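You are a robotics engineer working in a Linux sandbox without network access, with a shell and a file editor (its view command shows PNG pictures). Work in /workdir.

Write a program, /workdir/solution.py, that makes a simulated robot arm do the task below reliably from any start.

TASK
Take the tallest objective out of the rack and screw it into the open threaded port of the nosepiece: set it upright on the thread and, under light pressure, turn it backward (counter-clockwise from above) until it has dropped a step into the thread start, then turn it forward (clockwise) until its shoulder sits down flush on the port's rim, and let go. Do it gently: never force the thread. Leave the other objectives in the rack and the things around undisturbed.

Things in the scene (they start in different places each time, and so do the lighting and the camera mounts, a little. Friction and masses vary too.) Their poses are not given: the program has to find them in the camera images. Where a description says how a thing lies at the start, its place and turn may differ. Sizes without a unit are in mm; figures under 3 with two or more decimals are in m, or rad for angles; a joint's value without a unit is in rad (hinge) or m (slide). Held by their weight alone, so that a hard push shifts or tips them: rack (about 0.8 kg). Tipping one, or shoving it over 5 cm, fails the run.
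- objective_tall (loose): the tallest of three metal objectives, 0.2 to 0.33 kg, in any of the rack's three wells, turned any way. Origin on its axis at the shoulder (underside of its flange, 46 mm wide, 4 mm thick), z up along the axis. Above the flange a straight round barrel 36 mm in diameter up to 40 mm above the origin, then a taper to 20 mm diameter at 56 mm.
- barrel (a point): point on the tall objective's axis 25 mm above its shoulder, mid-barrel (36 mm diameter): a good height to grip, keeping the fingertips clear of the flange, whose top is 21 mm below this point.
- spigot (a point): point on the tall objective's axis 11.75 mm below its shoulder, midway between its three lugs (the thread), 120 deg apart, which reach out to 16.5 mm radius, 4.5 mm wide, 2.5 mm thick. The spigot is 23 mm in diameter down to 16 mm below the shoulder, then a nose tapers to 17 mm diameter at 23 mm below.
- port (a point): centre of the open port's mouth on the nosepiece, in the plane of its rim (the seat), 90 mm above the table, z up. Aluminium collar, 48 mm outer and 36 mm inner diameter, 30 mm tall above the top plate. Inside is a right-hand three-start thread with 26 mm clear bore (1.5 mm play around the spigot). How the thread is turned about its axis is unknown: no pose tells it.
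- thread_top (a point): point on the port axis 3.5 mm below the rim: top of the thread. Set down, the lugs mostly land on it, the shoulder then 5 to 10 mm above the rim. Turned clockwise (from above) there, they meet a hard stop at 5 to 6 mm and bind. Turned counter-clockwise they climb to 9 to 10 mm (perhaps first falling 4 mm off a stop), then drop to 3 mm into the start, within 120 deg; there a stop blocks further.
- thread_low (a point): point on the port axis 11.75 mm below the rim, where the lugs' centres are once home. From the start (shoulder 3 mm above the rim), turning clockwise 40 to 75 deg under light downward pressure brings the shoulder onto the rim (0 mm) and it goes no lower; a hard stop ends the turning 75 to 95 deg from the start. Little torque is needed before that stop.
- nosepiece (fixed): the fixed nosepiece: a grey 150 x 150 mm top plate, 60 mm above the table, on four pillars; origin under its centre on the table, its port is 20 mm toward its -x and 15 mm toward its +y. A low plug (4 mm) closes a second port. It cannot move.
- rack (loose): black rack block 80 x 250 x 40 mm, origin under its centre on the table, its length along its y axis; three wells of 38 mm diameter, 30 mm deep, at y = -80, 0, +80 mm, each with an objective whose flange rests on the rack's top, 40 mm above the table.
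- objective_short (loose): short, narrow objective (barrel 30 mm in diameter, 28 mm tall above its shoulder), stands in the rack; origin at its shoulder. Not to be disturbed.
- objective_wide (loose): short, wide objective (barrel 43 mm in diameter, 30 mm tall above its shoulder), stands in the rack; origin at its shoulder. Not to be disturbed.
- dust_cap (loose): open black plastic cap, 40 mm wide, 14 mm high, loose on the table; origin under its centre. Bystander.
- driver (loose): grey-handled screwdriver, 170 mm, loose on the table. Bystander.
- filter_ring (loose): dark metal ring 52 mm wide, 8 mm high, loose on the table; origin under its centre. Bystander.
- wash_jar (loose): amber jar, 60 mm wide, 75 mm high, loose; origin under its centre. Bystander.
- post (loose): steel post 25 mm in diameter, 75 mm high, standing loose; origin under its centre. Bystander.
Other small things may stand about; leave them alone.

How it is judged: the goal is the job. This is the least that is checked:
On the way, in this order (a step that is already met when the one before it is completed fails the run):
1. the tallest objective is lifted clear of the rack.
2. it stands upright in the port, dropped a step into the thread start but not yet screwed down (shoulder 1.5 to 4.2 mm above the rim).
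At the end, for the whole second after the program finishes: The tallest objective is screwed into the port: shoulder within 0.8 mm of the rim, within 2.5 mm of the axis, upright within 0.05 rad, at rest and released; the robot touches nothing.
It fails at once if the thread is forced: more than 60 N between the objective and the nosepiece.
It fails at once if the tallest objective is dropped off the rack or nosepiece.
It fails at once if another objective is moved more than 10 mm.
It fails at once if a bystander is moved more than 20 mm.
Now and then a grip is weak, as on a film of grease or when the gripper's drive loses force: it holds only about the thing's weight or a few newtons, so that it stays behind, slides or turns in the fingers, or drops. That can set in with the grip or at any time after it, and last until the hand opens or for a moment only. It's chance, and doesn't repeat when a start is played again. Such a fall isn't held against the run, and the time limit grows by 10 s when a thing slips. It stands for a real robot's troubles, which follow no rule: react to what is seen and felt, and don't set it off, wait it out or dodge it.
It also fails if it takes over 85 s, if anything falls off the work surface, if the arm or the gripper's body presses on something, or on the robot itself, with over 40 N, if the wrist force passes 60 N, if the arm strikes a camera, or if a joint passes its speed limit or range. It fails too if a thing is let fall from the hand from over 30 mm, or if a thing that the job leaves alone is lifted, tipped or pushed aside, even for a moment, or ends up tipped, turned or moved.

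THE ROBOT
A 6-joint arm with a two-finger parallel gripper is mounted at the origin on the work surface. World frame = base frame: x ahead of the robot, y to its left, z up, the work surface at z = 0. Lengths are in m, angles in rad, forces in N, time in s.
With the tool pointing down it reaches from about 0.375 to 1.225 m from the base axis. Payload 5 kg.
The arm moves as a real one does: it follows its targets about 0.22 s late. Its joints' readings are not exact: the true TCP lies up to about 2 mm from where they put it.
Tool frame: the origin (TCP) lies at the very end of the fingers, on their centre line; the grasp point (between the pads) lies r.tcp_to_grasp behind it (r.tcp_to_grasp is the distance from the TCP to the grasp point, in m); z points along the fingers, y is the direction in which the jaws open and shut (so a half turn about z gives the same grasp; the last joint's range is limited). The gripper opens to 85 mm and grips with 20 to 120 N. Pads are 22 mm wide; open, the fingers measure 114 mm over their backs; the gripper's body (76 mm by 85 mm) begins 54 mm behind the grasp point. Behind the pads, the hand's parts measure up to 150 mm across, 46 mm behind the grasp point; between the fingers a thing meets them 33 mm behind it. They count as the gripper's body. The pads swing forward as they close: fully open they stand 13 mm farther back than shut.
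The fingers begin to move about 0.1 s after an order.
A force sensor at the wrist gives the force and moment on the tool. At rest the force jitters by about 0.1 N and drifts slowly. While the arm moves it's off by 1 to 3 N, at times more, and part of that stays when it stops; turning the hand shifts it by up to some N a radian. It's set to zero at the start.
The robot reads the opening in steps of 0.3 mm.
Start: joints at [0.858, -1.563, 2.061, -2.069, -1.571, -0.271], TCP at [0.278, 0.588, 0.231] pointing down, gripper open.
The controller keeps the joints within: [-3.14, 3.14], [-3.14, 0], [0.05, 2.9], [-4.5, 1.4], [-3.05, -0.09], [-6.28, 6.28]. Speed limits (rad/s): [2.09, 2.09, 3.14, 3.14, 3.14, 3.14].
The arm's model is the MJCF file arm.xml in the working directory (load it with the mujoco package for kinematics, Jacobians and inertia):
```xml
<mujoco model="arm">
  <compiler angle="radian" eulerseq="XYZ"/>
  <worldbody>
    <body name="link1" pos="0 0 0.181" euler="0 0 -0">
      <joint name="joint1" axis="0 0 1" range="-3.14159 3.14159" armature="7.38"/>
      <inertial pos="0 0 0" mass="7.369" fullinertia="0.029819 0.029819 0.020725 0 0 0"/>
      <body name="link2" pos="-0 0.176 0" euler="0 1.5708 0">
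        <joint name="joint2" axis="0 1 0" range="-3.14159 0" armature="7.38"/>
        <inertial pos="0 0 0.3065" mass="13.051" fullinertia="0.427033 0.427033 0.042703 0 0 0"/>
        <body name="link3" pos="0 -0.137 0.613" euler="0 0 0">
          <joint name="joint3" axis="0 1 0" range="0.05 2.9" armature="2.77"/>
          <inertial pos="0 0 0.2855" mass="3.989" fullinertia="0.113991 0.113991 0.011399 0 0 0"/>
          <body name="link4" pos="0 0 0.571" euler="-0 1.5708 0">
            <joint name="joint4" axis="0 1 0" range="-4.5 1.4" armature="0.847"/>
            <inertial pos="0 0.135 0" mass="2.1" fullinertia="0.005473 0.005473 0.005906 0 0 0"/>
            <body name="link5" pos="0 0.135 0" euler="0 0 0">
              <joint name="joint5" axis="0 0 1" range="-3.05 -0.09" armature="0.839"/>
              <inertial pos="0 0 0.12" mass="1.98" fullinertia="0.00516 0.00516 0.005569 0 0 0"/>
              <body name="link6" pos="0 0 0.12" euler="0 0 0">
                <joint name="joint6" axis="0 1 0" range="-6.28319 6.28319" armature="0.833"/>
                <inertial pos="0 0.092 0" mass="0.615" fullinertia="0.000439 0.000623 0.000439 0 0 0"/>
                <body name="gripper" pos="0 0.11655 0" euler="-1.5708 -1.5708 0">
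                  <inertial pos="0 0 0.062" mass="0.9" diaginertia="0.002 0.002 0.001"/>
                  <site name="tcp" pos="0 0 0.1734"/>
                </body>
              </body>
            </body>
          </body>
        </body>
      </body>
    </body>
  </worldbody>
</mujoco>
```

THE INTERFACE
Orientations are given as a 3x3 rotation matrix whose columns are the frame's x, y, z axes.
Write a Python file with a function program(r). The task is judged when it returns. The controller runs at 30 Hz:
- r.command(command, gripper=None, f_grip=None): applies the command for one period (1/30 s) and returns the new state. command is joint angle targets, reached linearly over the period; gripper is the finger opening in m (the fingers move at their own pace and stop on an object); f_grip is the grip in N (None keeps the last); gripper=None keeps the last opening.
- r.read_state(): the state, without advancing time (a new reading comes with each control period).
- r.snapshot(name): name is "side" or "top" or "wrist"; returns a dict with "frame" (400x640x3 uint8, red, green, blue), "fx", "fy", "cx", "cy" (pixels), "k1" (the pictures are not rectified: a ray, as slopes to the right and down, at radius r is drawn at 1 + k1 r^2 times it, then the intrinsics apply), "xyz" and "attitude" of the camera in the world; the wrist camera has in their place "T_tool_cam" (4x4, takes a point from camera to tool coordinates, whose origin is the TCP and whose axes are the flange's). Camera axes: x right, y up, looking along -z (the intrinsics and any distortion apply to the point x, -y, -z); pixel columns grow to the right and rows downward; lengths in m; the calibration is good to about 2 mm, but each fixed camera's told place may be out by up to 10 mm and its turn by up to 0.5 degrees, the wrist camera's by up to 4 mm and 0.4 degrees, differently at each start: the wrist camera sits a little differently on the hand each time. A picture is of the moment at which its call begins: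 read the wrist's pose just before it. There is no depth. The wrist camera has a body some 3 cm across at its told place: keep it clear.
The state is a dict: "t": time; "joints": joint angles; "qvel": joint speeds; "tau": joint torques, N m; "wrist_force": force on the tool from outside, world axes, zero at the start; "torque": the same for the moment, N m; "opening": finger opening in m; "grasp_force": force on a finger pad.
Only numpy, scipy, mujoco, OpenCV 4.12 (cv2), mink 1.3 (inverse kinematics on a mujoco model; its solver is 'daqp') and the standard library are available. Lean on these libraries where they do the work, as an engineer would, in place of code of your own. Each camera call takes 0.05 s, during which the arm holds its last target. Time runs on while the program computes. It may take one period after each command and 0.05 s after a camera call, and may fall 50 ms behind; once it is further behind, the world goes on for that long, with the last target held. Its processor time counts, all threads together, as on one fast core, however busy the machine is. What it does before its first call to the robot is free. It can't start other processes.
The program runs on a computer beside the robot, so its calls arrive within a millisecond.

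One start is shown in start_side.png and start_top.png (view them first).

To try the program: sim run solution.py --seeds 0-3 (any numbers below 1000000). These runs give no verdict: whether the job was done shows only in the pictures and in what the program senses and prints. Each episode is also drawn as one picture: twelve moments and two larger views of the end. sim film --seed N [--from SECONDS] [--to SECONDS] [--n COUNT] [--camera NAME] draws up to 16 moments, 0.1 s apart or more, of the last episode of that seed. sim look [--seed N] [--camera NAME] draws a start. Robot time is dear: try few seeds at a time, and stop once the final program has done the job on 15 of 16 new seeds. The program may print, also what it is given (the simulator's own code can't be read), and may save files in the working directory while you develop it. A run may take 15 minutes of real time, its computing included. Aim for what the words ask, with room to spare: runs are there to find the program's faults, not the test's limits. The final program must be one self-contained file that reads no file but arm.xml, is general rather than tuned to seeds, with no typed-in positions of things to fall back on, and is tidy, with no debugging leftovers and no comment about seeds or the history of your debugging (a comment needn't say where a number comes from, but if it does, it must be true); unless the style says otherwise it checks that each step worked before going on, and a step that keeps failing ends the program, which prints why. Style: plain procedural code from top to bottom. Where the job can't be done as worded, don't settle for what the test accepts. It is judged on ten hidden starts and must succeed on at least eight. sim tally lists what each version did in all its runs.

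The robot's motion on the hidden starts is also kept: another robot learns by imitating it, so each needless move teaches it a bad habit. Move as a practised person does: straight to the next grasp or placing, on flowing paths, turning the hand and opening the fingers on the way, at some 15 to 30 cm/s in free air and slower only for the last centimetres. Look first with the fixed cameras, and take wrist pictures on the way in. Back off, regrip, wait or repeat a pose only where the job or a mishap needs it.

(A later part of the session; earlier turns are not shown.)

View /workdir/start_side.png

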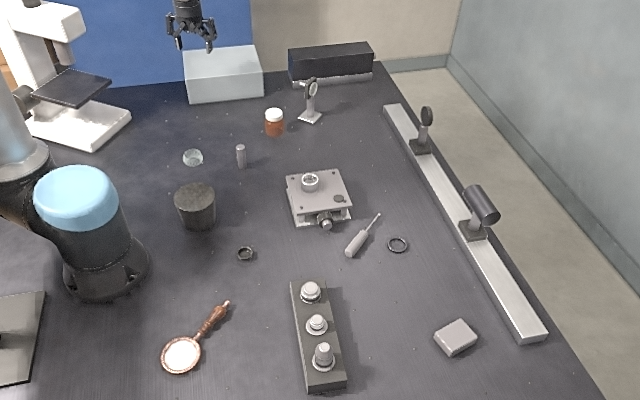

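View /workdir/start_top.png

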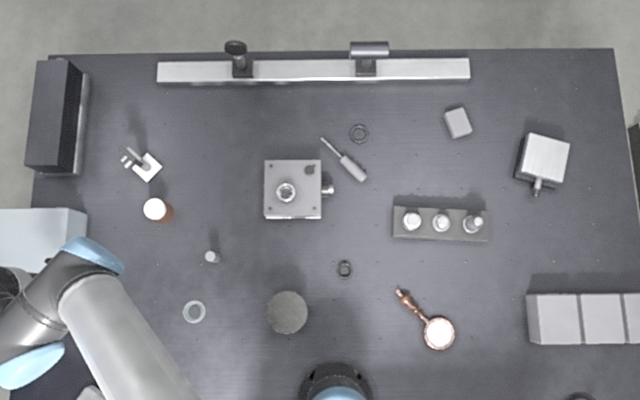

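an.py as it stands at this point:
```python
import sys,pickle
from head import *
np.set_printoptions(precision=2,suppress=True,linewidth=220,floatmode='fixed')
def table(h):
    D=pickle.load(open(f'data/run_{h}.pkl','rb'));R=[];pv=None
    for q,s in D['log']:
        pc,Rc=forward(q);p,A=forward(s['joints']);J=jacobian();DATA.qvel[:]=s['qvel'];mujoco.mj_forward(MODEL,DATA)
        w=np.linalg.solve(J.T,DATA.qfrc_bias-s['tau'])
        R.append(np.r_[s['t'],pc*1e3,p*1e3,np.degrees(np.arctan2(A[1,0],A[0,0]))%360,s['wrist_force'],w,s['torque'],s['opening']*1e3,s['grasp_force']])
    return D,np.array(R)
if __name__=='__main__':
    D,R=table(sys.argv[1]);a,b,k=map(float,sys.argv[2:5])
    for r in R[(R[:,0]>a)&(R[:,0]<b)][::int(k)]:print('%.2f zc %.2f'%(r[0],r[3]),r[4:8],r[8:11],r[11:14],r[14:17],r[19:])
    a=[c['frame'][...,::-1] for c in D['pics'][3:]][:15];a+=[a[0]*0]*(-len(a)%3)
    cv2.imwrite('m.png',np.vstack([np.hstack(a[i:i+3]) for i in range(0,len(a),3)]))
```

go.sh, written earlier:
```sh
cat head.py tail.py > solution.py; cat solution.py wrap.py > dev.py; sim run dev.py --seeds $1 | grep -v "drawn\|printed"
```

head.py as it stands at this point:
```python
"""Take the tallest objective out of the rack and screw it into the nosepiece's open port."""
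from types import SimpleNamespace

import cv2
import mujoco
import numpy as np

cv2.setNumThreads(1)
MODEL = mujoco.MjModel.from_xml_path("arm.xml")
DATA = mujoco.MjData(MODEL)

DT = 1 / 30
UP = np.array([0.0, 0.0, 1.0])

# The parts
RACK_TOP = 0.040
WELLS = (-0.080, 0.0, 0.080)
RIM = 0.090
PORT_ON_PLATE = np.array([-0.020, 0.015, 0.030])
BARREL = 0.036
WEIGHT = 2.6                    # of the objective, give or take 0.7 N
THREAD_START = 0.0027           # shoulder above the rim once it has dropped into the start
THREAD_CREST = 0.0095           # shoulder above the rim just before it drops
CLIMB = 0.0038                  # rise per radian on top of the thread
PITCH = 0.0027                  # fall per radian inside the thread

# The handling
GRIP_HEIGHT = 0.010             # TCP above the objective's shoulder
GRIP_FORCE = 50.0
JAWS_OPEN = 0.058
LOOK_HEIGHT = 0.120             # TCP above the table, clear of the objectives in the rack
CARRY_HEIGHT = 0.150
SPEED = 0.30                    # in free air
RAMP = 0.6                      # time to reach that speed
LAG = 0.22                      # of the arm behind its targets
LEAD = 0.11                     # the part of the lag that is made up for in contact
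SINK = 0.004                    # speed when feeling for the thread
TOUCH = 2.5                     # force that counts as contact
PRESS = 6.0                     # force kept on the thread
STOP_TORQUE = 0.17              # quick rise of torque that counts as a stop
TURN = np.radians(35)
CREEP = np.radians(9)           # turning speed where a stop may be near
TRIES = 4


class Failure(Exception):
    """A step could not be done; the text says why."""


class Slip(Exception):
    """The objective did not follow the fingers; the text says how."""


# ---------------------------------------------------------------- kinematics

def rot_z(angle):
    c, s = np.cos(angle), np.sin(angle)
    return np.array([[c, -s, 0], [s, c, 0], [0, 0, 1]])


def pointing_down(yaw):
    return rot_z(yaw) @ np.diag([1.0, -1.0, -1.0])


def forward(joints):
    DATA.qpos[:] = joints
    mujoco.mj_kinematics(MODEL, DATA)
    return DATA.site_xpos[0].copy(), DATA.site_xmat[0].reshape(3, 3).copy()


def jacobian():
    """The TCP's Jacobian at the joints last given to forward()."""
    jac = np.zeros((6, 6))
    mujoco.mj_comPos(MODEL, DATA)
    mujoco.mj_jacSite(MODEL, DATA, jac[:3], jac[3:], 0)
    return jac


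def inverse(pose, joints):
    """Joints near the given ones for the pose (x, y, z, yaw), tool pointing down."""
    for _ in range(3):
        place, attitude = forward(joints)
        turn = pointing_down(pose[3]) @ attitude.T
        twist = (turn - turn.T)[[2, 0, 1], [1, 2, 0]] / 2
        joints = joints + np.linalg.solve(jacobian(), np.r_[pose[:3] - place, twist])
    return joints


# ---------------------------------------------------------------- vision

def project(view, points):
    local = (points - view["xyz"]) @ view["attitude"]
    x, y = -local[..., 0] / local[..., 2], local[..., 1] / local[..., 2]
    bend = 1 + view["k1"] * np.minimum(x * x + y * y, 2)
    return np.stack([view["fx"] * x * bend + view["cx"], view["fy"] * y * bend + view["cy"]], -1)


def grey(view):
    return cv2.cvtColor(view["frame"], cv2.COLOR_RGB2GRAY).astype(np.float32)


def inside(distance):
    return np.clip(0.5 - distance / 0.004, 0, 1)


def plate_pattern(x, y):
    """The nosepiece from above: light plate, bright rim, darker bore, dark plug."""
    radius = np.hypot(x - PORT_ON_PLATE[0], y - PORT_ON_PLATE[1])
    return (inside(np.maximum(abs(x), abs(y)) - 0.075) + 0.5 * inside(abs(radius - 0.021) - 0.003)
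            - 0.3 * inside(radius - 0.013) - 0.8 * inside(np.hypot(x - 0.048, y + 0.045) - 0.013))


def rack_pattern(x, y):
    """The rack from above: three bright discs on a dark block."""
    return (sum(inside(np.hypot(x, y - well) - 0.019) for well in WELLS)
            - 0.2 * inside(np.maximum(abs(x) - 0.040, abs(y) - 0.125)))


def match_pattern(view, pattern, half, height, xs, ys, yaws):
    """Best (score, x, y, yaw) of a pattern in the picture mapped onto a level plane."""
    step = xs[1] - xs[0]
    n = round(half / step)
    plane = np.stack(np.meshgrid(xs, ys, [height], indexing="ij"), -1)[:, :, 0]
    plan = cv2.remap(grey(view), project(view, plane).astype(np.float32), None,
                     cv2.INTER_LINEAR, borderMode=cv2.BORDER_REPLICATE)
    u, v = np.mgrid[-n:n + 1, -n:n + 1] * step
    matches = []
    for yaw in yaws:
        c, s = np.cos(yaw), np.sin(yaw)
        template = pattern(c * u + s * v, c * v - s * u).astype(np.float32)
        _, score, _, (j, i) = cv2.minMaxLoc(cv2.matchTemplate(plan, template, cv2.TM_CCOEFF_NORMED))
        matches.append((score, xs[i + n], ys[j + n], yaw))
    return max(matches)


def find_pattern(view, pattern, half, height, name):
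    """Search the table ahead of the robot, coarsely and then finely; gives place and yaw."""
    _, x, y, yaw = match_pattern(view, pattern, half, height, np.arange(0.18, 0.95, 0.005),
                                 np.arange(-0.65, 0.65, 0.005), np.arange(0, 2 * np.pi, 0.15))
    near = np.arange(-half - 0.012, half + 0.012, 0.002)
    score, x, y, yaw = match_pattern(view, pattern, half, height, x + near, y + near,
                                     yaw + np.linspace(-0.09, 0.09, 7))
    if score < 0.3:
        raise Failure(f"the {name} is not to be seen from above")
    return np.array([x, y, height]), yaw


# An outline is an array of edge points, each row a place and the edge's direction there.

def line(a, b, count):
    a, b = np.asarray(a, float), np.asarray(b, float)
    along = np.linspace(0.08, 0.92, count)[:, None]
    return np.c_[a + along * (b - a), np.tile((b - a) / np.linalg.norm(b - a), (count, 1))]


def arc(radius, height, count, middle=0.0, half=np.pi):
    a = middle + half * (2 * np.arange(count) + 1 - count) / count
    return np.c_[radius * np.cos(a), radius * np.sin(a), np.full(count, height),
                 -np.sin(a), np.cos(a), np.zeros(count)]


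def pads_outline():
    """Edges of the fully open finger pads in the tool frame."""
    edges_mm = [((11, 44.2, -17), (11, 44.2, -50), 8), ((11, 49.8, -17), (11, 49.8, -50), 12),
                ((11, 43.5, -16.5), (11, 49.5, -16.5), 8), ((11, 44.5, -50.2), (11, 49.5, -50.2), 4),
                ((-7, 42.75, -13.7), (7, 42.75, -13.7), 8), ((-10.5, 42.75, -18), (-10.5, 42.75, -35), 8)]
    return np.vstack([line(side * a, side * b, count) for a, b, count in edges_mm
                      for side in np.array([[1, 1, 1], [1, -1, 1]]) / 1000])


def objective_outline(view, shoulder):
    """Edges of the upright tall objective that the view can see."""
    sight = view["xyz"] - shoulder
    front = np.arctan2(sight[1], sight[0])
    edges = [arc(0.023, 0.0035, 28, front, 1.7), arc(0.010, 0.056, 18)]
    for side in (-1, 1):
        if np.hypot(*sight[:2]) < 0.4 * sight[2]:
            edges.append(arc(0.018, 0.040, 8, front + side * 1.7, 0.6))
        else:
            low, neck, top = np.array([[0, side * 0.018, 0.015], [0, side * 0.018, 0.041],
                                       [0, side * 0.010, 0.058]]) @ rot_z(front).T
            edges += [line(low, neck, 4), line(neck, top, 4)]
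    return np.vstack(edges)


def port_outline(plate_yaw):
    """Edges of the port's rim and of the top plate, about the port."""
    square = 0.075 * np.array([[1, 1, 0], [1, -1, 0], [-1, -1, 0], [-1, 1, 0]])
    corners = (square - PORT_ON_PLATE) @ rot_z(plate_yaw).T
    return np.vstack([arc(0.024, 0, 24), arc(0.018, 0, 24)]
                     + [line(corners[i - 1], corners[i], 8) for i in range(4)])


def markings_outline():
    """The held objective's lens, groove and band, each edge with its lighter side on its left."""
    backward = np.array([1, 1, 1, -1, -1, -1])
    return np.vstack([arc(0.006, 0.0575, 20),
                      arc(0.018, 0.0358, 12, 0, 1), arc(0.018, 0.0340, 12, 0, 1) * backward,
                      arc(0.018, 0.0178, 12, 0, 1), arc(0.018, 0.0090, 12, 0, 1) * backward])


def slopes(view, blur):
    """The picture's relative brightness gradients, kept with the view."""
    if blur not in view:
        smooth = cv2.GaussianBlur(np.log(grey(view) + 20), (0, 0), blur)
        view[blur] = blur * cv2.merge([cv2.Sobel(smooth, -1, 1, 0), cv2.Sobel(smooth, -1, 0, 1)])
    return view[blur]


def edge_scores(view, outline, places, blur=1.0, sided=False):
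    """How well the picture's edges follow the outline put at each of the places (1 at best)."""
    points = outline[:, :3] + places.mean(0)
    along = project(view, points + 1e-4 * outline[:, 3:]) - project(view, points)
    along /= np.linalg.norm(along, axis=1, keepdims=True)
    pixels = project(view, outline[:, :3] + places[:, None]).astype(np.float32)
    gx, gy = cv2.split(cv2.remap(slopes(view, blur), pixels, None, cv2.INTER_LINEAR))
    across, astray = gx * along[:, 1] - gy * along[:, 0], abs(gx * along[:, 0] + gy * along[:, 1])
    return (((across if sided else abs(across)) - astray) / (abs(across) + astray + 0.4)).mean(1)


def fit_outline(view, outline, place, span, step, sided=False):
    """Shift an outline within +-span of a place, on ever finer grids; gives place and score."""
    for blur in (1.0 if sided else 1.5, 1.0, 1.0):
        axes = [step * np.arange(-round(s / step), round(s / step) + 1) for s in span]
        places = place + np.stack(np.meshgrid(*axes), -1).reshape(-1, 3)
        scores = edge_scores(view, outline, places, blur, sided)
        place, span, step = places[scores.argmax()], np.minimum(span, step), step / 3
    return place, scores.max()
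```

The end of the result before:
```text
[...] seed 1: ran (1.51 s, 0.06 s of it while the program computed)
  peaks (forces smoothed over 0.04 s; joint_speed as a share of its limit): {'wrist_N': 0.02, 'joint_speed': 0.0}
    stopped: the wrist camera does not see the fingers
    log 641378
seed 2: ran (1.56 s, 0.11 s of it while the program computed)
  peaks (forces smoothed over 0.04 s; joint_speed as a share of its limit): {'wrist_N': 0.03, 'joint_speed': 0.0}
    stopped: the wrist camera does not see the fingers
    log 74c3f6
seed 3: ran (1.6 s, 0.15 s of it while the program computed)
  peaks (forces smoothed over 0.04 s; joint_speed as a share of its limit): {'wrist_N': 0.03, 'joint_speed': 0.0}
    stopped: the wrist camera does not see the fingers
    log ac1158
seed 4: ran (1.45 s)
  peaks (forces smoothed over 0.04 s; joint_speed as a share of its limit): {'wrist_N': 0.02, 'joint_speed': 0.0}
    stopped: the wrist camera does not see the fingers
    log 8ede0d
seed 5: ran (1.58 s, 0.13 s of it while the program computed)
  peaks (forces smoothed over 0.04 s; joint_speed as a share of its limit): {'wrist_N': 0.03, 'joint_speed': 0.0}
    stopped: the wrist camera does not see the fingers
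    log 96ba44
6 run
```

```bash
cd /workdir; python - <<'E'
import re
h=open('head.py').read()
a=h.index('    edges_mm');b=h.index('    return np.vstack([line(side')
h=h[:a]+re.sub(r', -([\d.]+)\)',r', \1)',h[a:b])+h[b:]
h=h.replace('finger pads in the tool frame','finger pads about the TCP: x toward the camera, z up')
open('head.py','w').write(h)
E
sh go.sh 0-3
```

```text
seed 0: ran (19.3 s)
  peaks (forces smoothed over 0.04 s; joint_speed as a share of its limit): {'wrist_N': 12.79, 'joint_speed': 0.35}
    approach_rack t=3.1 h=50.35 yaw=116 F=[1.9 2.8 2.2] tw=-0.01 held=[ -0.  -0. -10.] xy=[ 493.8 -186. ] 0.53/11.4 0.37/11.8 0.33/9.7 0.56/2.9 0.56/5.3
    pick t=5.3 h=-31.35 yaw=116 F=[-0.1 -0.3  1.5] tw=0.01 held=[  0.3   0.  -10.9] xy=[ 489.3 -188.9] 0.62/0.0 0.46/0.3 0.48/0.1
    carry t=7.5 h=48.96 yaw=116 F=[ 0.7 -3.3 -0.2] tw=-0.01 held=[  0.3   0.  -10.9] xy=[480.7 267.9] 0.44/7.2 0.47/0.2 0.45/0.3 0.45/0.1
    set_on_thread t=10.7 h=5.49 yaw=116 F=[0.6 0.1 2.6] tw=-0.00 held=[  0.3   0.  -10.9] xy=[480.7 267.9] 0.51/0.1
    turn_back t=14.8 h=2.59 yaw=194 F=[-0.6 -0.2  3.6] tw=0.02 held=[  0.3   0.  -10.9] xy=[480.7 267.9] 0.51/0.2 0.49/0.1 0.56/0.1 0.56/0.1 0.56/0.1
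    turn_forward t=16.8 h=0.07 yaw=135 F=[0.1 1.8 5.4] tw=0.02 held=[  0.3   0.  -10.8] xy=[480.7 267.9] 0.51/0.2 0.46/0.2
    let_go t=17.9 h=73.68 yaw=135 F=[0.5 1.1 4. ] tw=-0.00 held=[  0.3   0.  -10.8] xy=[480.7 267.9] 0.36/0.5
    stopped: the objective is not seen standing in the port
    log 8a90f1
seed 1: ran (16.76 s, 0.06 s of it while the program computed)
  peaks (forces smoothed over 0.04 s; joint_speed as a share of its limit): {'wrist_N': 15.9, 'joint_speed': 0.39}
    approach_rack t=2.9 h=52.91 yaw=101 F=[4.9 4.2 1.2] tw=0.02 held=[ -0.  -0. -10.] xy=[ 421. -134.] 0.30/17.8 0.51/28.5 0.35/26.8 0.52/3.6 0.54/22.0
    pick t=5.0 h=-31.39 yaw=101 F=[-1.4  0.3  1.8] tw=-0.01 held=[ -0.3   0.1 -10.9] xy=[ 431.2 -153.2] 0.53/0.7 0.36/0.3 0.36/0.1
    carry t=6.9 h=48.95 yaw=101 F=[-1.2 -3.2 -0.6] tw=0.00 held=[ -0.3   0.1 -10.9] xy=[586.2 148. ] 0.48/15.0 0.48/0.0 0.39/0.3 0.40/0.1
    set_on_thread t=10.7 h=2.80 yaw=101 F=[-0.6 -0.1  3. ] tw=-0.01 held=[ -0.3   0.1 -10.9] xy=[586.2 148. ] 0.42/0.1
    turn_back t=11.9 h=2.73 yaw=110 F=[-3.3 -2.8  8.3] tw=-0.17 held=[ -0.3   0.1 -10.9] xy=[586.2 148. ] 0.42/0.1 0.43/0.1
    turn_forward t=14.3 h=0.22 yaw=38 F=[-2.6 -1.1  8.3] tw=0.03 held=[ -0.3   0.1 -11. ] xy=[586.1 147.9] 0.38/0.2 0.45/0.4 0.49/0.3
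    let_go t=15.4 h=73.53 yaw=38 F=[1.  0.3 3.6] tw=0.01 held=[ -0.3   0.1 -11. ] xy=[586.1 147.9] 0.41/0.7
    the objective is screwed in
    log 641378
seed 2: ran (16.88 s, 0.05 s of it while the program computed)
  peaks (forces smoothed over 0.04 s; joint_speed as a share of its limit): {'wrist_N': 14.16, 'joint_speed': 0.34}
    approach_rack t=3.2 h=51.10 yaw=41 F=[2.5 0.5 2.6] tw=-0.00 held=[ -0.  -0. -10.] xy=[ 512.3 -211.4] 0.31/10.6 0.32/17.2 0.53/10.7 0.55/3.9 0.54/8.6
    pick t=5.3 h=-31.38 yaw=41 F=[-1.3  0.5  0.4] tw=-0.01 held=[ -0.3  -0.1 -10.9] xy=[ 503.3 -208.9] 0.57/0.8 0.50/0.3 0.48/0.2
    carry t=7.4 h=48.92 yaw=41 F=[-0.8 -2.4 -0.4] tw=0.02 held=[ -0.3  -0.1 -10.9] xy=[554.1 169.8] 0.48/8.5 0.48/0.1 0.44/0.2 0.44/0.0
    set_on_thread t=9.6 h=9.02 yaw=41 F=[-1.2  0.1  3. ] tw=-0.02 held=[ -0.3  -0.1 -10.9] xy=[554.1 169.8] 0.51/0.2
    turn_back t=12.3 h=2.60 yaw=70 F=[-0.6 -0.1  4.2] tw=-0.01 held=[ -0.3  -0.1 -10.9] xy=[554.  169.7] 0.52/0.2 0.51/0.2 0.52/0.2 0.52/0.1
    turn_forward t=14.4 h=0.20 yaw=7 F=[-2.7 -1.1  7.4] tw=0.01 held=[ -0.3  -0.1 -10.8] xy=[554.  169.7] 0.50/0.2 0.42/0.2 0.42/0.1
    let_go t=15.5 h=73.68 yaw=7 F=[ 0.4 -0.2  2.2] tw=-0.02 held=[ -0.3  -0.1 -10.8] xy=[554.  169.7] 0.37/0.4
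    the objective is screwed in
    log 74c3f6
seed 3: stopped at 6.26 s: the force at the wrist passed 60 N (6.26 s, 0.06 s of it while the program computed)
  peaks (forces smoothed over 0.04 s; joint_speed as a share of its limit): {'wrist_N': 71.94, 'joint_speed': 0.37}
    approach_rack t=3.3 h=49.81 yaw=61 F=[3.1 2.1 3.5] tw=-0.00 held=[ -0.  -0. -10.] xy=[ 472. -241.] 0.28/16.5 0.54/4.0 0.32/6.2 0.57/0.9 0.54/6.8
    pick t=6.2 h=-2.49 yaw=61 F=[-25.   24.4 121. ] tw=-0.04 held=[  0.   -0.1 -10.8] xy=[ 473.  -234.2] 0.58/0.4 0.54/0.1 0.54/19.1
    log ac1158
4 run
```

```bash
cd /workdir; python an.py 74c3f6 7.3 14.6 2; echo;  python an.py ac1158 4.3 7 1
```

View /workdir/m.png

```text
7.33 zc 150.00 [559.84 160.80 149.80  41.13] [-0.46  0.33 -3.66] [ 9.36 12.53 -6.76] [-3.47  2.13 -0.51] [-0.02 34.63 50.04]
7.45 zc 149.96 [557.99 166.16 149.76  41.13] [-0.44 -0.70 -3.17] [ 0.28  5.64 -3.46] [-1.55 -0.02 -0.22] [-0.02 34.63 50.04]
7.52 zc 148.97 [556.73 167.65 149.73  41.13] [-0.31 -0.55 -3.36] [-0.79  3.24 -2.39] [-0.91 -0.12 -0.10] [-0.01 34.63 50.04]
7.58 zc 146.62 [555.72 168.53 149.56  41.12] [-0.52 -0.89 -2.47] [-3.38  1.49  0.45] [-0.45 -0.55 -0.04] [-0.02 34.63 50.04]
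7.65 zc 143.31 [555.03 169.06 148.87  41.12] [-0.85 -1.17 -2.77] [-3.82  0.72  1.84] [-0.21 -0.26 -0.11] [-0.03 34.63 50.04]
7.72 zc 139.01 [554.60 169.36 147.43  41.12] [-0.44 -1.05 -3.36] [-3.77  0.04  1.78] [ 0.13 -0.44  0.05] [-0.01 34.63 50.04]
7.78 zc 134.15 [554.36 169.54 145.13  41.12] [-1.33 -0.65 -3.16] [-3.55 -0.23  2.02] [ 0.04 -0.28  0.02] [-0.01 34.63 50.04]
7.85 zc 129.36 [554.21 169.64 141.97  41.12] [-1.18 -1.43 -2.94] [-2.61 -0.24  0.91] [ 0.06 -0.19 -0.04] [-0.02 34.63 50.04]
7.92 zc 125.19 [554.11 169.70 138.15  41.12] [-0.62 -1.32 -2.79] [-1.38  0.20 -0.80] [-0.05 -0.01 -0.02] [ 0.00 34.63 50.04]
7.98 zc 121.99 [554.04 169.72 134.03  41.12] [-0.72 -0.82 -2.48] [-0.24  0.00 -3.51] [ 0.00 -0.20  0.03] [-0.02 34.63 50.04]
8.05 zc 119.82 [553.97 169.73 130.01  41.12] [-0.34 -0.29 -2.63] [ 1.17  0.43 -5.57] [-0.15 -0.09 -0.07] [-0.01 34.63 50.04]
8.12 zc 118.52 [553.90 169.75 126.42  41.12] [-0.21 -0.66 -2.44] [ 1.94  0.40 -6.82] [-0.11 -0.04 -0.03] [-0.01 34.63 50.04]
8.18 zc 117.67 [553.86 169.74 123.50  41.12] [-0.54 -1.36 -3.02] [ 2.22  0.36 -7.07] [-0.09  0.01  0.01] [-0.01 34.63 50.04]
8.25 zc 116.89 [553.84 169.75 121.27  41.12] [-0.69 -0.57 -3.26] [ 1.77  0.24 -6.46] [-0.13 -0.04  0.01] [-0.01 34.63 50.04]
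8.32 zc 115.81 [553.84 169.75 119.59  41.12] [-0.47 -0.75 -3.33] [ 1.31  0.41 -5.16] [-0.17  0.14 -0.02] [-0.00 34.63 50.04]
8.38 zc 114.88 [553.86 169.76 118.25  41.12] [-0.42 -0.89 -2.91] [ 0.67  0.05 -4.14] [ 0.07 -0.07  0.02] [-0.01 34.63 50.04]
8.45 zc 114.20 [553.86 169.76 117.04  41.12] [ 0.30 -1.25 -3.32] [ 0.60  0.21 -4.44] [-0.08 -0.10 -0.01] [ 0.01 34.63 50.04]
8.52 zc 113.69 [553.86 169.76 115.99  41.12] [-0.19 -1.24 -3.02] [ 0.75  0.25 -3.94] [-0.03  0.08 -0.05] [-0.02 34.63 50.04]
8.58 zc 113.31 [553.86 169.75 115.11  41.12] [-0.38 -1.14 -3.67] [ 0.69  0.23 -4.19] [-0.09  0.01 -0.02] [-0.03 34.63 50.04]
8.65 zc 113.02 [553.86 169.76 114.40  41.12] [-0.26 -1.28 -3.13] [ 0.66  0.10 -4.14] [ 0.04 -0.01  0.03] [-0.03 34.63 50.04]
8.72 zc 112.75 [553.85 169.76 113.81  41.12] [-0.37 -1.13 -3.43] [ 0.43  0.13 -3.82] [-0.02  0.01 -0.01] [-0.01 34.63 50.04]
8.78 zc 112.49 [553.86 169.76 113.37  41.12] [-0.40 -1.20 -3.39] [ 0.21 -0.03 -3.29] [0.01 0.07 0.04] [-0.01 34.63 50.04]
8.85 zc 112.22 [553.86 169.76 112.99  41.12] [-0.37 -1.10 -3.04] [ 0.40  0.14 -3.53] [ 0.04  0.01 -0.11] [-0.01 34.63 50.04]
8.92 zc 111.95 [553.87 169.75 112.65  41.12] [-0.24 -1.21 -3.19] [ 0.01  0.09 -3.10] [ 0.02  0.01 -0.11] [-0.01 34.63 50.04]
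8.98 zc 111.69 [553.87 169.76 112.35  41.12] [-0.17 -1.05 -3.11] [ 0.14  0.08 -3.33] [-0.06  0.01 -0.06] [-0.02 34.63 50.04]
9.05 zc 111.42 [553.87 169.76 112.06  41.12] [-0.15 -1.18 -3.10] [ 0.38  0.29 -3.17] [-0.14  0.14 -0.07] [-0.01 34.63 50.04]
9.12 zc 111.15 [553.87 169.76 111.78  41.12] [-0.24 -0.84 -2.77] [ 0.40 -0.09 -3.10] [0.07 0.12 0.01] [-0.02 34.63 50.04]
9.18 zc 110.89 [553.87 169.76 111.51  41.12] [-0.19 -1.10 -3.28] [ 0.26 -0.06 -3.31] [-0.00  0.01  0.01] [-0.02 34.63 50.04]
9.25 zc 110.62 [553.87 169.76 111.24  41.12] [-0.22 -1.03 -3.24] [ 0.15 -0.08 -2.95] [0.03 0.10 0.06] [-0.00 34.63 50.04]
9.32 zc 110.35 [553.87 169.76 110.97  41.12] [-0.48 -1.18 -3.17] [ 0.19  0.39 -2.95] [-0.17  0.16 -0.05] [-0.01 34.63 50.04]
9.38 zc 110.09 [553.87 169.76 110.71  41.12] [-0.64 -1.11 -2.90] [ 0.27  0.09 -3.26] [ 0.02  0.01 -0.10] [-0.02 34.63 50.04]
9.45 zc 109.82 [553.87 169.77 110.44  41.12] [-0.48 -1.01 -3.14] [ 0.11  0.05 -3.07] [-0.02  0.10 -0.04] [-0.02 34.63 50.04]
9.52 zc 109.55 [553.87 169.76 110.17  41.12] [-0.65 -1.26 -2.96] [ 0.28 -0.15 -3.05] [0.01 0.13 0.07] [-0.02 34.63 50.04]
9.58 zc 109.29 [553.87 169.76 109.90  41.12] [-0.75 -1.16 -1.74] [-0.18 -0.16 -2.70] [ 0.04 -0.02  0.03] [-0.01 34.63 50.18]
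9.65 zc 109.35 [553.97 169.76 109.75  41.12] [-2.29 -1.20  2.40] [-1.76  0.35  1.90] [-0.11 -0.01 -0.25] [-0.06 34.63 50.57]
9.72 zc 109.66 [554.06 169.75 109.65  41.48] [-3.04 -2.00  5.39] [-2.29  4.87  3.93] [-1.65  0.05 -3.05] [-0.06 34.63 50.86]
9.78 zc 109.72 [554.15 169.68 109.69  42.84] [-3.91 -3.13  5.72] [-2.36  0.60  4.98] [-0.80 -0.01 -1.53] [-0.07 34.63 50.96]
9.85 zc 109.70 [554.21 169.64 109.78  44.82] [-3.17 -2.75  5.99] [-2.56 -1.24  5.97] [-0.33  0.04 -0.56] [-0.09 34.63 50.97]
9.92 zc 109.72 [554.28 169.64 109.89  47.04] [-3.42 -3.02  6.73] [-2.67 -1.38  7.02] [-0.23  0.12 -0.21] [-0.08 34.63 51.01]
9.98 zc 109.78 [554.33 169.63 109.98  49.34] [-3.06 -2.27  8.01] [-2.48 -0.90  7.85] [-0.20  0.19 -0.28] [-0.09 34.63 51.10]
10.05 zc 109.84 [554.38 169.63 110.08  51.67] [-2.37 -1.51  8.59] [-2.09 -1.21  7.78] [ 0.02  0.05 -0.05] [-0.09 34.63 51.15]
10.12 zc 109.88 [554.40 169.66 110.14  54.01] [-1.53 -1.60  6.45] [-1.41 -0.59  6.82] [ 0.03 -0.06 -0.05] [-0.09 34.63 51.09]
10.23 zc 109.86 [554.41 169.76 110.18  58.01] [-0.43 -0.29  5.02] [ 0.62 -1.10  4.71] [0.63 0.20 1.21] [-0.07 34.63 50.84]
10.30 zc 109.87 [554.40 169.74 110.19  59.91] [ 0.84 -1.20  2.98] [-0.04  0.33  4.33] [-0.12 -0.01 -0.19] [-0.04 34.63 50.73]
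10.37 zc 109.85 [554.37 169.70 110.17  61.82] [-0.10 -1.14  3.78] [ 0.01 -0.04  3.71] [-0.10  0.02 -0.33] [-0.06 34.63 50.73]
10.43 zc 109.85 [554.31 169.70 110.12  63.85] [-1.13 -0.22  3.03] [-0.51  0.60  3.28] [-0.03  0.16 -0.22] [-0.01 34.63 50.65]
10.50 zc 109.78 [554.06 169.71 109.90  65.99] [-0.45 -0.18 -3.06] [ 0.24  0.32 -4.49] [-0.21 -0.14 -0.16] [-0.01 34.63 50.07]
10.57 zc 109.24 [553.83 169.71 109.66  68.08] [-0.01 -0.15 -3.47] [-0.59 -5.42 -2.52] [1.61 0.07 3.01] [ 0.00 34.63 50.07]
10.63 zc 108.94 [553.81 169.71 109.50  69.28] [ 0.24 -0.09 -3.78] [-0.23 -3.50 -2.69] [ 0.98 -0.01  1.92] [-0.01 34.63 50.07]
10.70 zc 108.66 [553.81 169.71 109.27  69.73] [ 0.79  0.64 -3.02] [-0.05 -1.37 -3.10] [ 0.41 -0.04  0.70] [ 0.01 34.63 50.07]
10.77 zc 108.39 [553.81 169.71 109.01  69.88] [ 0.52 -0.05 -3.06] [ 0.20 -0.38 -3.38] [ 0.13 -0.05  0.30] [ 0.01 34.63 50.07]
10.83 zc 108.13 [553.81 169.71 108.75  69.91] [ 0.25 -0.25 -2.96] [ 0.35 -0.16 -3.00] [0.11 0.12 0.11] [ 0.00 34.63 50.07]
10.90 zc 107.86 [553.80 169.71 108.48  69.91] [ 0.41 -0.16 -2.88] [ 0.18  0.44 -3.34] [-0.13 -0.02 -0.09] [-0.01 34.63 50.07]
10.97 zc 107.59 [553.80 169.72 108.21  69.90] [ 0.29 -0.05 -3.15] [ 0.12  0.19 -3.23] [ 0.04 -0.04 -0.02] [ 0.00 34.63 50.07]
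11.03 zc 107.33 [553.80 169.71 107.95  69.90] [ 0.42 -0.49 -3.12] [-0.04 -0.08 -2.96] [-0.00  0.04  0.01] [-0.00 34.63 50.07]
11.10 zc 107.06 [553.81 169.71 107.68  69.89] [ 0.22 -0.17 -3.01] [ 0.27  0.05 -3.25] [-0.09 -0.02  0.03] [ 0.01 34.63 50.07]
11.17 zc 106.79 [553.80 169.71 107.41  69.89] [ 0.23 -0.09 -2.99] [ 0.30  0.10 -3.29] [-0.06  0.02 -0.07] [-0.01 34.63 50.07]
11.28 zc 106.53 [553.79 169.71 106.97  69.88] [ 0.08  0.08 -2.61] [ 0.27  0.05 -3.11] [-0.11  0.13 -0.01] [-0.00 34.63 50.07]
11.35 zc 106.26 [553.80 169.71 106.76  69.88] [ 0.19 -0.29 -2.82] [-0.15 -0.02 -3.14] [-0.03 -0.07 -0.04] [-0.01 34.63 50.07]
11.42 zc 105.99 [553.80 169.71 106.53  69.88] [ 0.34 -0.14 -2.71] [ 0.02  0.20 -2.73] [ 0.04  0.12 -0.05] [-0.01 34.63 50.07]
11.48 zc 105.73 [553.79 169.72 106.29  69.88] [ 0.11 -0.24 -2.75] [ 0.06  0.40 -3.02] [-0.08  0.06 -0.16] [-0.01 34.63 50.07]
11.55 zc 105.46 [553.79 169.71 106.04  69.88] [ 0.16 -0.24 -2.77] [ 0.24  0.25 -2.90] [-0.06  0.20 -0.04] [-0.01 34.63 50.07]
11.62 zc 105.19 [553.80 169.72 105.79  69.88] [ 0.22 -0.05 -3.17] [ 0.15 -0.20 -3.04] [0.08 0.07 0.06] [-0.00 34.63 50.07]
11.68 zc 104.93 [553.80 169.72 105.54  69.88] [ 0.06 -0.42 -3.17] [ 0.06 -0.05 -3.24] [-0.01 -0.01 -0.00] [-0.00 34.63 50.07]
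11.75 zc 104.66 [553.81 169.71 105.27  69.88] [ 0.43 -0.22 -2.86] [ 0.18 -0.09 -3.38] [ 0.04 -0.05  0.05] [ 0.00 34.63 50.07]
11.82 zc 104.39 [553.80 169.71 105.00  69.88] [ 0.41 -0.37 -2.60] [ 0.37 -0.09 -3.23] [0.03 0.04 0.10] [-0.01 34.63 50.07]
11.88 zc 104.13 [553.80 169.71 104.74  69.88] [ 0.41 -0.38 -2.82] [ 0.12  0.09 -3.04] [-0.03  0.04 -0.02] [ 0.00 34.63 50.07]
11.95 zc 103.86 [553.80 169.71 104.48  69.88] [ 0.41 -0.26 -2.39] [ 0.30  0.20 -3.18] [-0.06  0.02 -0.03] [-0.00 34.63 50.07]
12.02 zc 103.59 [553.81 169.71 104.21  69.88] [ 0.37 -0.22 -2.87] [-0.03  0.12 -2.96] [-0.02  0.02  0.03] [-0.01 34.63 50.07]
12.08 zc 103.33 [553.80 169.70 103.94  69.88] [ 0.51 -0.20 -2.80] [ 0.47  0.28 -3.19] [-0.10  0.06 -0.08] [-0.00 34.63 50.07]
12.15 zc 103.06 [553.80 169.71 103.67  69.88] [ 0.48  0.04 -2.85] [ 0.38 -0.02 -2.94] [-0.04  0.22  0.08] [-0.01 34.63 50.07]
12.27 zc 102.79 [553.93 169.72 103.36  69.88] [-0.46 -0.41  1.88] [-0.65  0.09  1.08] [-0.05 -0.06 -0.02] [-0.01 34.63 50.34]
12.38 zc 103.13 [554.13 169.71 103.24  69.80] [-1.33 -0.36  4.91] [-1.37 -6.02  3.58] [ 1.71 -0.15  3.11] [ 0.01 34.63 50.71]
12.45 zc 103.18 [554.20 169.72 103.24  68.79] [-0.57  0.12  4.12] [-0.49 -3.12  3.32] [ 1.06 -0.02  2.04] [ 0.02 34.63 50.80]
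12.52 zc 103.17 [554.21 169.74 103.27  66.98] [-0.06 -0.71  2.94] [-0.77 -1.09  3.39] [0.42 0.02 0.89] [ 0.02 34.63 50.77]
12.58 zc 103.15 [554.21 169.74 103.30  64.82] [-0.69 -0.39  2.64] [-0.52 -0.33  3.40] [0.22 0.12 0.35] [ 0.00 34.63 50.76]
12.65 zc 103.15 [554.21 169.73 103.31  62.54] [-0.81 -0.37  3.87] [-0.83 -0.08  2.75] [ 0.17 -0.21  0.18] [ 0.02 34.63 50.76]
12.72 zc 103.16 [554.22 169.72 103.32  60.21] [ 0.72 -0.82  2.61] [ 0.63 -0.17  1.54] [ 0.14 -0.10  0.04] [ 0.01 34.63 50.59]
12.78 zc 103.11 [554.22 169.71 103.31  57.88] [0.77 0.57 1.74] [0.40 0.22 1.58] [-0.10 -0.00  0.00] [ 0.01 34.63 50.59]
12.85 zc 103.06 [554.20 169.72 103.28  55.54] [0.38 1.09 1.69] [0.86 0.82 0.99] [-0.11  0.11  0.04] [-0.00 34.63 50.46]
12.92 zc 103.02 [554.18 169.73 103.24  53.20] [-0.62 -0.14  1.16] [0.26 0.30 0.82] [-0.02 -0.11 -0.01] [-0.00 34.63 50.50]
12.98 zc 102.97 [554.16 169.72 103.20  50.86] [ 0.01 -1.51  0.16] [0.33 0.14 0.80] [ 0.04 -0.04 -0.01] [ 0.00 34.63 50.45]
13.05 zc 102.50 [554.07 169.70 103.08  48.53] [ 0.05 -0.36  0.05] [-0.22 -0.21  0.57] [-0.07  0.18  0.11] [-0.00 34.63 50.44]
13.12 zc 102.17 [554.05 169.70 102.93  46.19] [-0.29 -0.91  0.34] [-0.17 -0.01 -0.06] [-0.02 -0.15  0.01] [-0.02 34.63 50.44]
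13.18 zc 102.15 [554.07 169.70 102.76  43.86] [-0.48 -1.36  0.67] [-0.05 -0.07  1.01] [ 0.05 -0.02  0.05] [-0.02 34.63 50.48]
13.25 zc 102.05 [554.12 169.69 102.60  41.53] [-0.77 -0.08  2.26] [0.14 0.11 1.40] [-0.22  0.05 -0.02] [-0.01 34.63 50.55]
13.37 zc 101.95 [554.14 169.69 102.36  37.73] [-0.73 -1.21  1.37] [-0.05  0.69  1.86] [-0.31  0.25 -0.38] [-0.01 34.63 50.55]
13.43 zc 101.82 [554.11 169.68 102.24  35.86] [-1.44 -1.33  0.82] [-0.16 -0.70  0.91] [0.05 0.07 0.20] [-0.03 34.63 50.54]
13.50 zc 101.69 [554.07 169.68 102.10  33.89] [-1.17 -1.47  0.93] [-0.28 -1.04  0.83] [0.09 0.14 0.38] [-0.02 34.63 50.53]
13.57 zc 101.56 [554.04 169.68 101.96  31.81] [-1.72 -1.18  0.41] [-0.77 -1.02  0.65] [0.12 0.03 0.28] [-0.02 34.63 50.52]
13.63 zc 101.35 [554.01 169.68 101.81  29.63] [-1.22 -1.89  0.65] [-0.68 -0.84  0.30] [ 0.04 -0.02  0.19] [-0.01 34.63 50.52]
13.70 zc 101.21 [553.98 169.68 101.65  27.39] [-1.73 -2.31  0.10] [-0.65 -0.84  0.16] [-0.01  0.03  0.17] [-0.02 34.63 50.51]
13.77 zc 100.93 [553.97 169.67 101.50  25.12] [-1.61 -1.67 -0.17] [-1.04 -0.67  0.13] [-0.03 -0.14  0.11] [-0.02 34.63 50.51]
13.83 zc 100.82 [553.98 169.67 101.33  22.82] [-1.87 -2.41  1.05] [-0.88 -0.78  0.77] [ 0.01 -0.04 -0.03] [-0.03 34.63 50.50]
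13.90 zc 100.74 [554.00 169.67 101.17  20.53] [-1.96 -1.84  2.08] [-0.77 -0.22  1.13] [-0.19  0.04 -0.31] [-0.02 34.63 50.50]
13.97 zc 100.67 [554.01 169.66 101.03  18.35] [-2.72 -1.75  1.79] [-0.99 -0.18  1.13] [-0.22 -0.04 -0.49] [-0.02 34.63 50.50]
14.03 zc 100.58 [554.00 169.66 100.90  16.34] [-2.54 -2.55  1.15] [-0.96  0.11  1.08] [-0.35  0.07 -0.49] [-0.02 34.63 50.50]
14.10 zc 100.60 [554.01 169.66 100.81  14.52] [-2.80 -2.52  3.49] [-1.86 -0.27  2.77] [-0.19 -0.10 -0.39] [-0.00 34.63 50.72]
14.17 zc 100.60 [554.05 169.67 100.79  12.89] [-3.14 -2.50  5.46] [-2.72 -0.65  4.50] [ 0.12  0.03 -0.17] [ 0.02 34.63 50.85]
14.23 zc 100.55 [554.07 169.68 100.78  11.37] [-4.53 -2.02  5.04] [-2.89 -0.78  4.76] [ 0.00 -0.08 -0.01] [ 0.02 34.63 50.89]
14.35 zc 100.55 [554.10 169.69 100.78   8.83] [-4.37 -2.30  5.14] [-2.62  0.77  5.09] [-0.38 -0.02 -0.82] [ 0.01 34.63 50.90]
14.47 zc 100.58 [554.11 169.68 100.77   6.80] [-4.26 -2.03  5.47] [-2.47  1.08  5.15] [-0.42 -0.11 -1.04] [ 0.00 34.63 50.91]
14.53 zc 100.58 [554.12 169.69 100.78   6.26] [-4.13 -2.01  5.23] [-2.08  2.31  5.43] [-0.84  0.14 -1.56] [-0.00 34.63 50.92]

4.31 zc 50.50 [ 473.26 -234.41   64.77   61.26] [ 0.18 -0.62 -0.78] [  4.79  -3.51 -12.41] [-0.32  0.04  0.01] [ 0.00 58.02  0.00]
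4.34 zc 50.15 [ 473.19 -234.35   61.92   61.26] [-0.33 -1.21 -1.38] [  5.61  -3.47 -13.09] [-0.44  0.27 -0.05] [ 0.00 58.02  0.00]
4.38 zc 50.02 [ 473.13 -234.29   59.48   61.26] [-0.05 -0.73 -0.62] [  5.53  -3.63 -13.47] [-0.47  0.18  0.05] [ 0.00 58.02  0.00]
4.41 zc 50.00 [ 473.07 -234.24   57.43   61.26] [-0.07 -0.15 -0.90] [  5.16  -3.42 -12.86] [-0.44  0.19 -0.05] [ 0.00 58.02  0.00]
4.44 zc 50.00 [ 473.05 -234.22   55.82   61.26] [-0.44 -0.25 -0.34] [  4.20  -2.38 -10.61] [-0.57  0.08 -0.13] [-0.01 58.02  0.00]
4.47 zc 50.00 [ 473.01 -234.20   54.46   61.26] [-0.23  0.10 -0.21] [  4.56  -2.84 -10.68] [-0.31  0.27 -0.09] [ 0.00 58.02  0.00]
4.51 zc 50.00 [ 472.99 -234.18   53.40   61.26] [-0.23 -0.12 -0.56] [ 3.65 -2.32 -8.74] [-0.18  0.03 -0.06] [-0.00 58.02  0.00]
4.54 zc 50.00 [ 472.98 -234.16   52.57   61.26] [-0.47 -0.07 -0.59] [ 3.08 -1.81 -6.68] [-0.09  0.30 -0.09] [-0.02 58.02  0.00]
4.58 zc 50.00 [ 472.97 -234.15   51.94   61.26] [-0.25 -0.08 -0.37] [ 2.38 -1.53 -5.45] [-0.22  0.20  0.04] [ 0.01 58.02  0.00]
4.61 zc 50.00 [ 472.98 -234.15   51.47   61.26] [ 0.04 -0.27 -0.27] [ 2.01 -1.26 -4.09] [-0.01  0.25 -0.01] [-0.00 58.02  0.00]
4.64 zc 50.00 [ 472.98 -234.16   51.10   61.26] [-0.37  0.12 -0.45] [ 1.79 -0.84 -3.34] [-0.11  0.11 -0.03] [ 0.00 54.46  0.00]
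4.67 zc 50.00 [ 472.98 -234.16   50.83   61.26] [-0.27 -0.06 -0.41] [ 1.14 -0.67 -2.58] [-0.08  0.06 -0.06] [ 0.01 49.73  0.00]
4.71 zc 50.00 [ 472.98 -234.16   50.62   61.26] [-0.08  0.09 -0.61] [ 0.85 -0.47 -1.90] [-0.04  0.09  0.00] [-0.01 44.70  0.00]
4.74 zc 50.00 [ 472.99 -234.15   50.47   61.26] [-0.18 -0.04 -0.44] [ 0.32 -0.21 -1.45] [-0.14 -0.08  0.01] [ 0.00 39.66  0.00]
4.78 zc 50.00 [ 473.00 -234.17   50.35   61.26] [-5.72  4.84 27.04] [-0.22 -0.39 -0.49] [-0.37 -0.49 -0.06] [ 0.00 34.93 35.54]
4.81 zc 50.00 [ 473.26 -234.42   50.56   61.26] [-1.73  1.75  8.22] [ 0.91 -1.04  5.50] [ 0.52  0.20 -0.06] [ 0.01 34.63 49.16]
4.84 zc 50.00 [ 473.27 -234.44   50.53   61.26] [-2.23  2.08 10.13] [-1.65  1.81  9.54] [-0.01 -0.07 -0.08] [-0.00 34.63 49.23]
4.88 zc 50.00 [ 473.30 -234.46   50.52   61.26] [-2.17  2.19 10.61] [-1.60  2.00 10.79] [-0.04  0.14 -0.04] [-0.01 34.63 49.31]
4.96 zc 50.06 [ 473.34 -234.50   50.51   61.26] [ 0.75 -0.77  1.04] [-1.04  1.81  9.27] [-0.15  0.05 -0.03] [-0.00 34.63 50.14]
4.99 zc 50.45 [ 473.30 -234.46   50.41   61.26] [-0.34 -0.34  4.36] [ 0.40 -0.80  3.20] [ 0.00 -0.22  0.06] [ 0.00 34.63 50.63]
5.03 zc 51.44 [ 473.30 -234.46   50.40   61.26] [ 0.78 -0.81 -0.74] [ 1.41 -0.75  2.98] [-0.03  0.22 -0.03] [ 0.01 34.93 39.13]
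5.06 zc 53.08 [ 473.17 -234.34   50.32   61.26] [ 0.30 -0.35 -0.81] [ 1.83 -1.33 -4.70] [-0.07  0.04  0.06] [-0.00 35.52 12.67]
5.09 zc 54.91 [ 473.03 -234.20   50.37   61.26] [ 0.19 -0.34 -1.40] [ 3.38 -2.30 -8.57] [-0.02  0.18  0.04] [-0.00 35.82  9.09]
5.12 zc 57.26 [ 472.97 -234.14   50.69   61.26] [ 0.53 -0.27 -1.44] [  3.86  -2.55 -10.35] [-0.37 -0.01 -0.07] [-0.00 35.82  8.40]
5.16 zc 60.15 [ 472.95 -234.12   51.30   61.26] [ 0.44 -0.53 -1.73] [  4.73  -3.35 -11.44] [-0.20  0.12 -0.05] [ 0.00 35.82  8.21]
5.19 zc 63.59 [ 472.93 -234.11   52.20   61.26] [ 0.29 -0.07 -1.42] [  5.84  -3.42 -12.88] [-0.28  0.25 -0.11] [-0.00 35.82  7.99]
5.22 zc 67.57 [ 472.91 -234.09   53.44   61.26] [ 0.25 -1.04 -1.84] [  5.76  -4.05 -14.37] [-0.29  0.00  0.02] [-0.00 35.82  7.70]
5.26 zc 72.06 [ 472.91 -234.09   55.07   61.26] [ 0.79 -0.80 -1.75] [  6.29  -4.29 -15.38] [-0.45  0.10  0.03] [-0.00 35.82  7.32]
5.29 zc 77.01 [ 472.91 -234.09   57.10   61.26] [ 0.59 -0.36 -2.31] [  6.25  -4.57 -15.74] [-0.35  0.04  0.07] [ 0.00 35.82  6.84]
5.33 zc 82.36 [ 472.92 -234.11   59.58   61.26] [ 0.52 -0.88 -1.52] [  6.68  -4.52 -16.04] [-0.31  0.28 -0.00] [-0.00 35.82  6.25]
5.36 zc 88.05 [ 472.92 -234.11   62.49   61.26] [ 0.46 -0.13 -1.22] [  6.22  -4.29 -15.59] [-0.41  0.10  0.06] [ 0.00 35.82  5.56]
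5.39 zc 93.96 [ 472.93 -234.13   65.85   61.26] [-0.16 -0.10 -1.02] [  5.43  -3.61 -14.60] [-0.47  0.18  0.04] [ 0.00 35.82  4.75]
5.42 zc 100.00 [ 472.95 -234.15   69.65   61.26] [-0.37  0.13 -1.25] [  4.82  -3.19 -13.42] [-0.40 -0.02 -0.01] [ 0.01 35.52  5.64]
5.51 zc 108.37 [ 473.10 -234.28   80.46   61.26] [-0.95  0.37  3.05] [-5.75  4.01 11.38] [ 0.15 -0.30 -0.01] [ 0.01 33.45  6.43]
5.54 zc 116.06 [ 473.28 -234.47   84.78   61.26] [-0.72  0.57  4.76] [ 1.05 -0.55  2.32] [-0.27  0.14  0.02] [ 0.01 29.30  8.13]
5.58 zc 122.54 [ 473.35 -234.54   89.17   61.26] [-1.08  0.56  5.81] [ 2.80 -2.26 -4.69] [-0.52 -0.03  0.01] [ 0.00 25.16  8.17]
5.61 zc 127.10 [ 473.36 -234.57   93.90   61.26] [-1.21  0.36  5.68] [ 1.01 -1.22 -2.39] [-0.36 -0.13  0.08] [ 0.00 20.72  8.22]
5.64 zc 129.50 [ 473.38 -234.59   98.94   61.26] [ 0.33 -0.81 -0.43] [ 0.64  0.09 -0.39] [-0.18 -0.02 -0.06] [-0.01 15.39  0.00]
5.67 zc 130.88 [ 473.35 -234.54  103.95   61.26] [ 0.10 -0.30  0.54] [-4.22  3.14  6.94] [ 0.07 -0.48 -0.12] [-0.00 10.06  0.00]
5.71 zc 131.18 [ 473.38 -234.55  108.83   61.26] [-0.36  0.83  1.54] [-7.22  4.92 13.44] [ 0.20 -0.63 -0.04] [-0.00  4.74  0.00]
5.74 zc 130.43 [ 473.42 -234.58  113.27   61.26] [-0.27  0.30  0.85] [-8.96  6.07 17.95] [ 0.32 -0.68  0.04] [-0.00  0.59  0.00]
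5.78 zc 128.65 [ 473.45 -234.60  117.09   61.26] [ 0.67 -0.76  0.45] [-10.22   7.02  21.10] [ 0.28 -0.55 -0.01] [-0.00  0.00  0.00]
5.81 zc 125.94 [ 473.45 -234.60  120.14   61.26] [ 0.06 -0.27  0.73] [-11.03   7.36  22.26] [ 0.40 -0.82  0.00] [-0.00  0.00  0.00]
5.84 zc 122.38 [ 473.45 -234.59  122.37   61.26] [-0.53 -0.73  0.51] [-11.70   7.72  23.59] [ 0.47 -0.86  0.06] [0.00 0.00 0.00]
5.88 zc 118.14 [ 473.43 -234.56  123.69   61.26] [-0.31  0.26  0.22] [-12.16   7.97  24.14] [ 0.42 -0.83  0.06] [0.00 0.00 0.00]
5.91 zc 113.38 [ 473.42 -234.55  124.12   61.26] [-0.27 -0.15  0.21] [-11.94   7.74  23.54] [ 0.38 -1.00  0.11] [0.00 0.00 0.00]
5.94 zc 108.33 [ 473.40 -234.53  123.66   61.26] [0.13 0.15 0.28] [-11.52   7.76  23.04] [ 0.40 -0.77 -0.04] [-0.02  0.00  0.00]
5.97 zc 103.22 [ 473.37 -234.51  122.36   61.26] [0.37 0.22 0.39] [-10.95   6.99  20.95] [ 0.26 -0.86  0.08] [0.01 0.00 0.00]
6.01 zc 98.27 [ 473.35 -234.48  120.22   61.26] [-0.73 -0.13 -0.11] [-9.10  5.68 17.46] [ 0.35 -0.73 -0.01] [-0.01  0.00  0.00]
6.04 zc 93.60 [ 473.34 -234.48  117.53   61.26] [-0.49 -0.62  0.96] [-8.27  5.41 15.75] [ 0.18 -0.64  0.03] [0.01 0.00 0.00]
6.08 zc 89.31 [ 473.33 -234.47  114.31   61.26] [ 0.16 -0.55  0.31] [-6.27  4.41 11.81] [ 0.06 -0.48 -0.08] [-0.00  0.00  0.00]
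6.11 zc 85.46 [ 473.32 -234.46  110.70   61.26] [ 0.26 -0.42  0.71] [-4.75  3.14  7.98] [ 0.02 -0.57 -0.03] [0.00 0.00 0.00]
6.14 zc 82.09 [ 473.29 -234.44  106.85   61.26] [-0.17 -1.05 -0.16] [-2.70  1.78  4.12] [-0.02 -0.42 -0.07] [0.00 0.00 0.00]
6.17 zc 79.22 [ 473.27 -234.43  102.91   61.26] [-0.32 -1.08 -0.21] [-1.07  0.89  0.81] [-0.13 -0.24 -0.08] [-0.00  0.00  0.00]
6.21 zc 76.88 [ 473.24 -234.40   98.97   61.26] [-0.44 -1.11  0.03] [ 0.97 -0.69 -2.84] [-0.14 -0.08 -0.00] [-0.00  0.00  0.00]
6.24 zc 75.05 [ 473.34 -234.52   95.33   61.26] [-27.23  25.63 122.72] [-12.81   4.46  32.19] [-0.95 -3.42 -0.02] [-0.04 -0.00 65.15]
```

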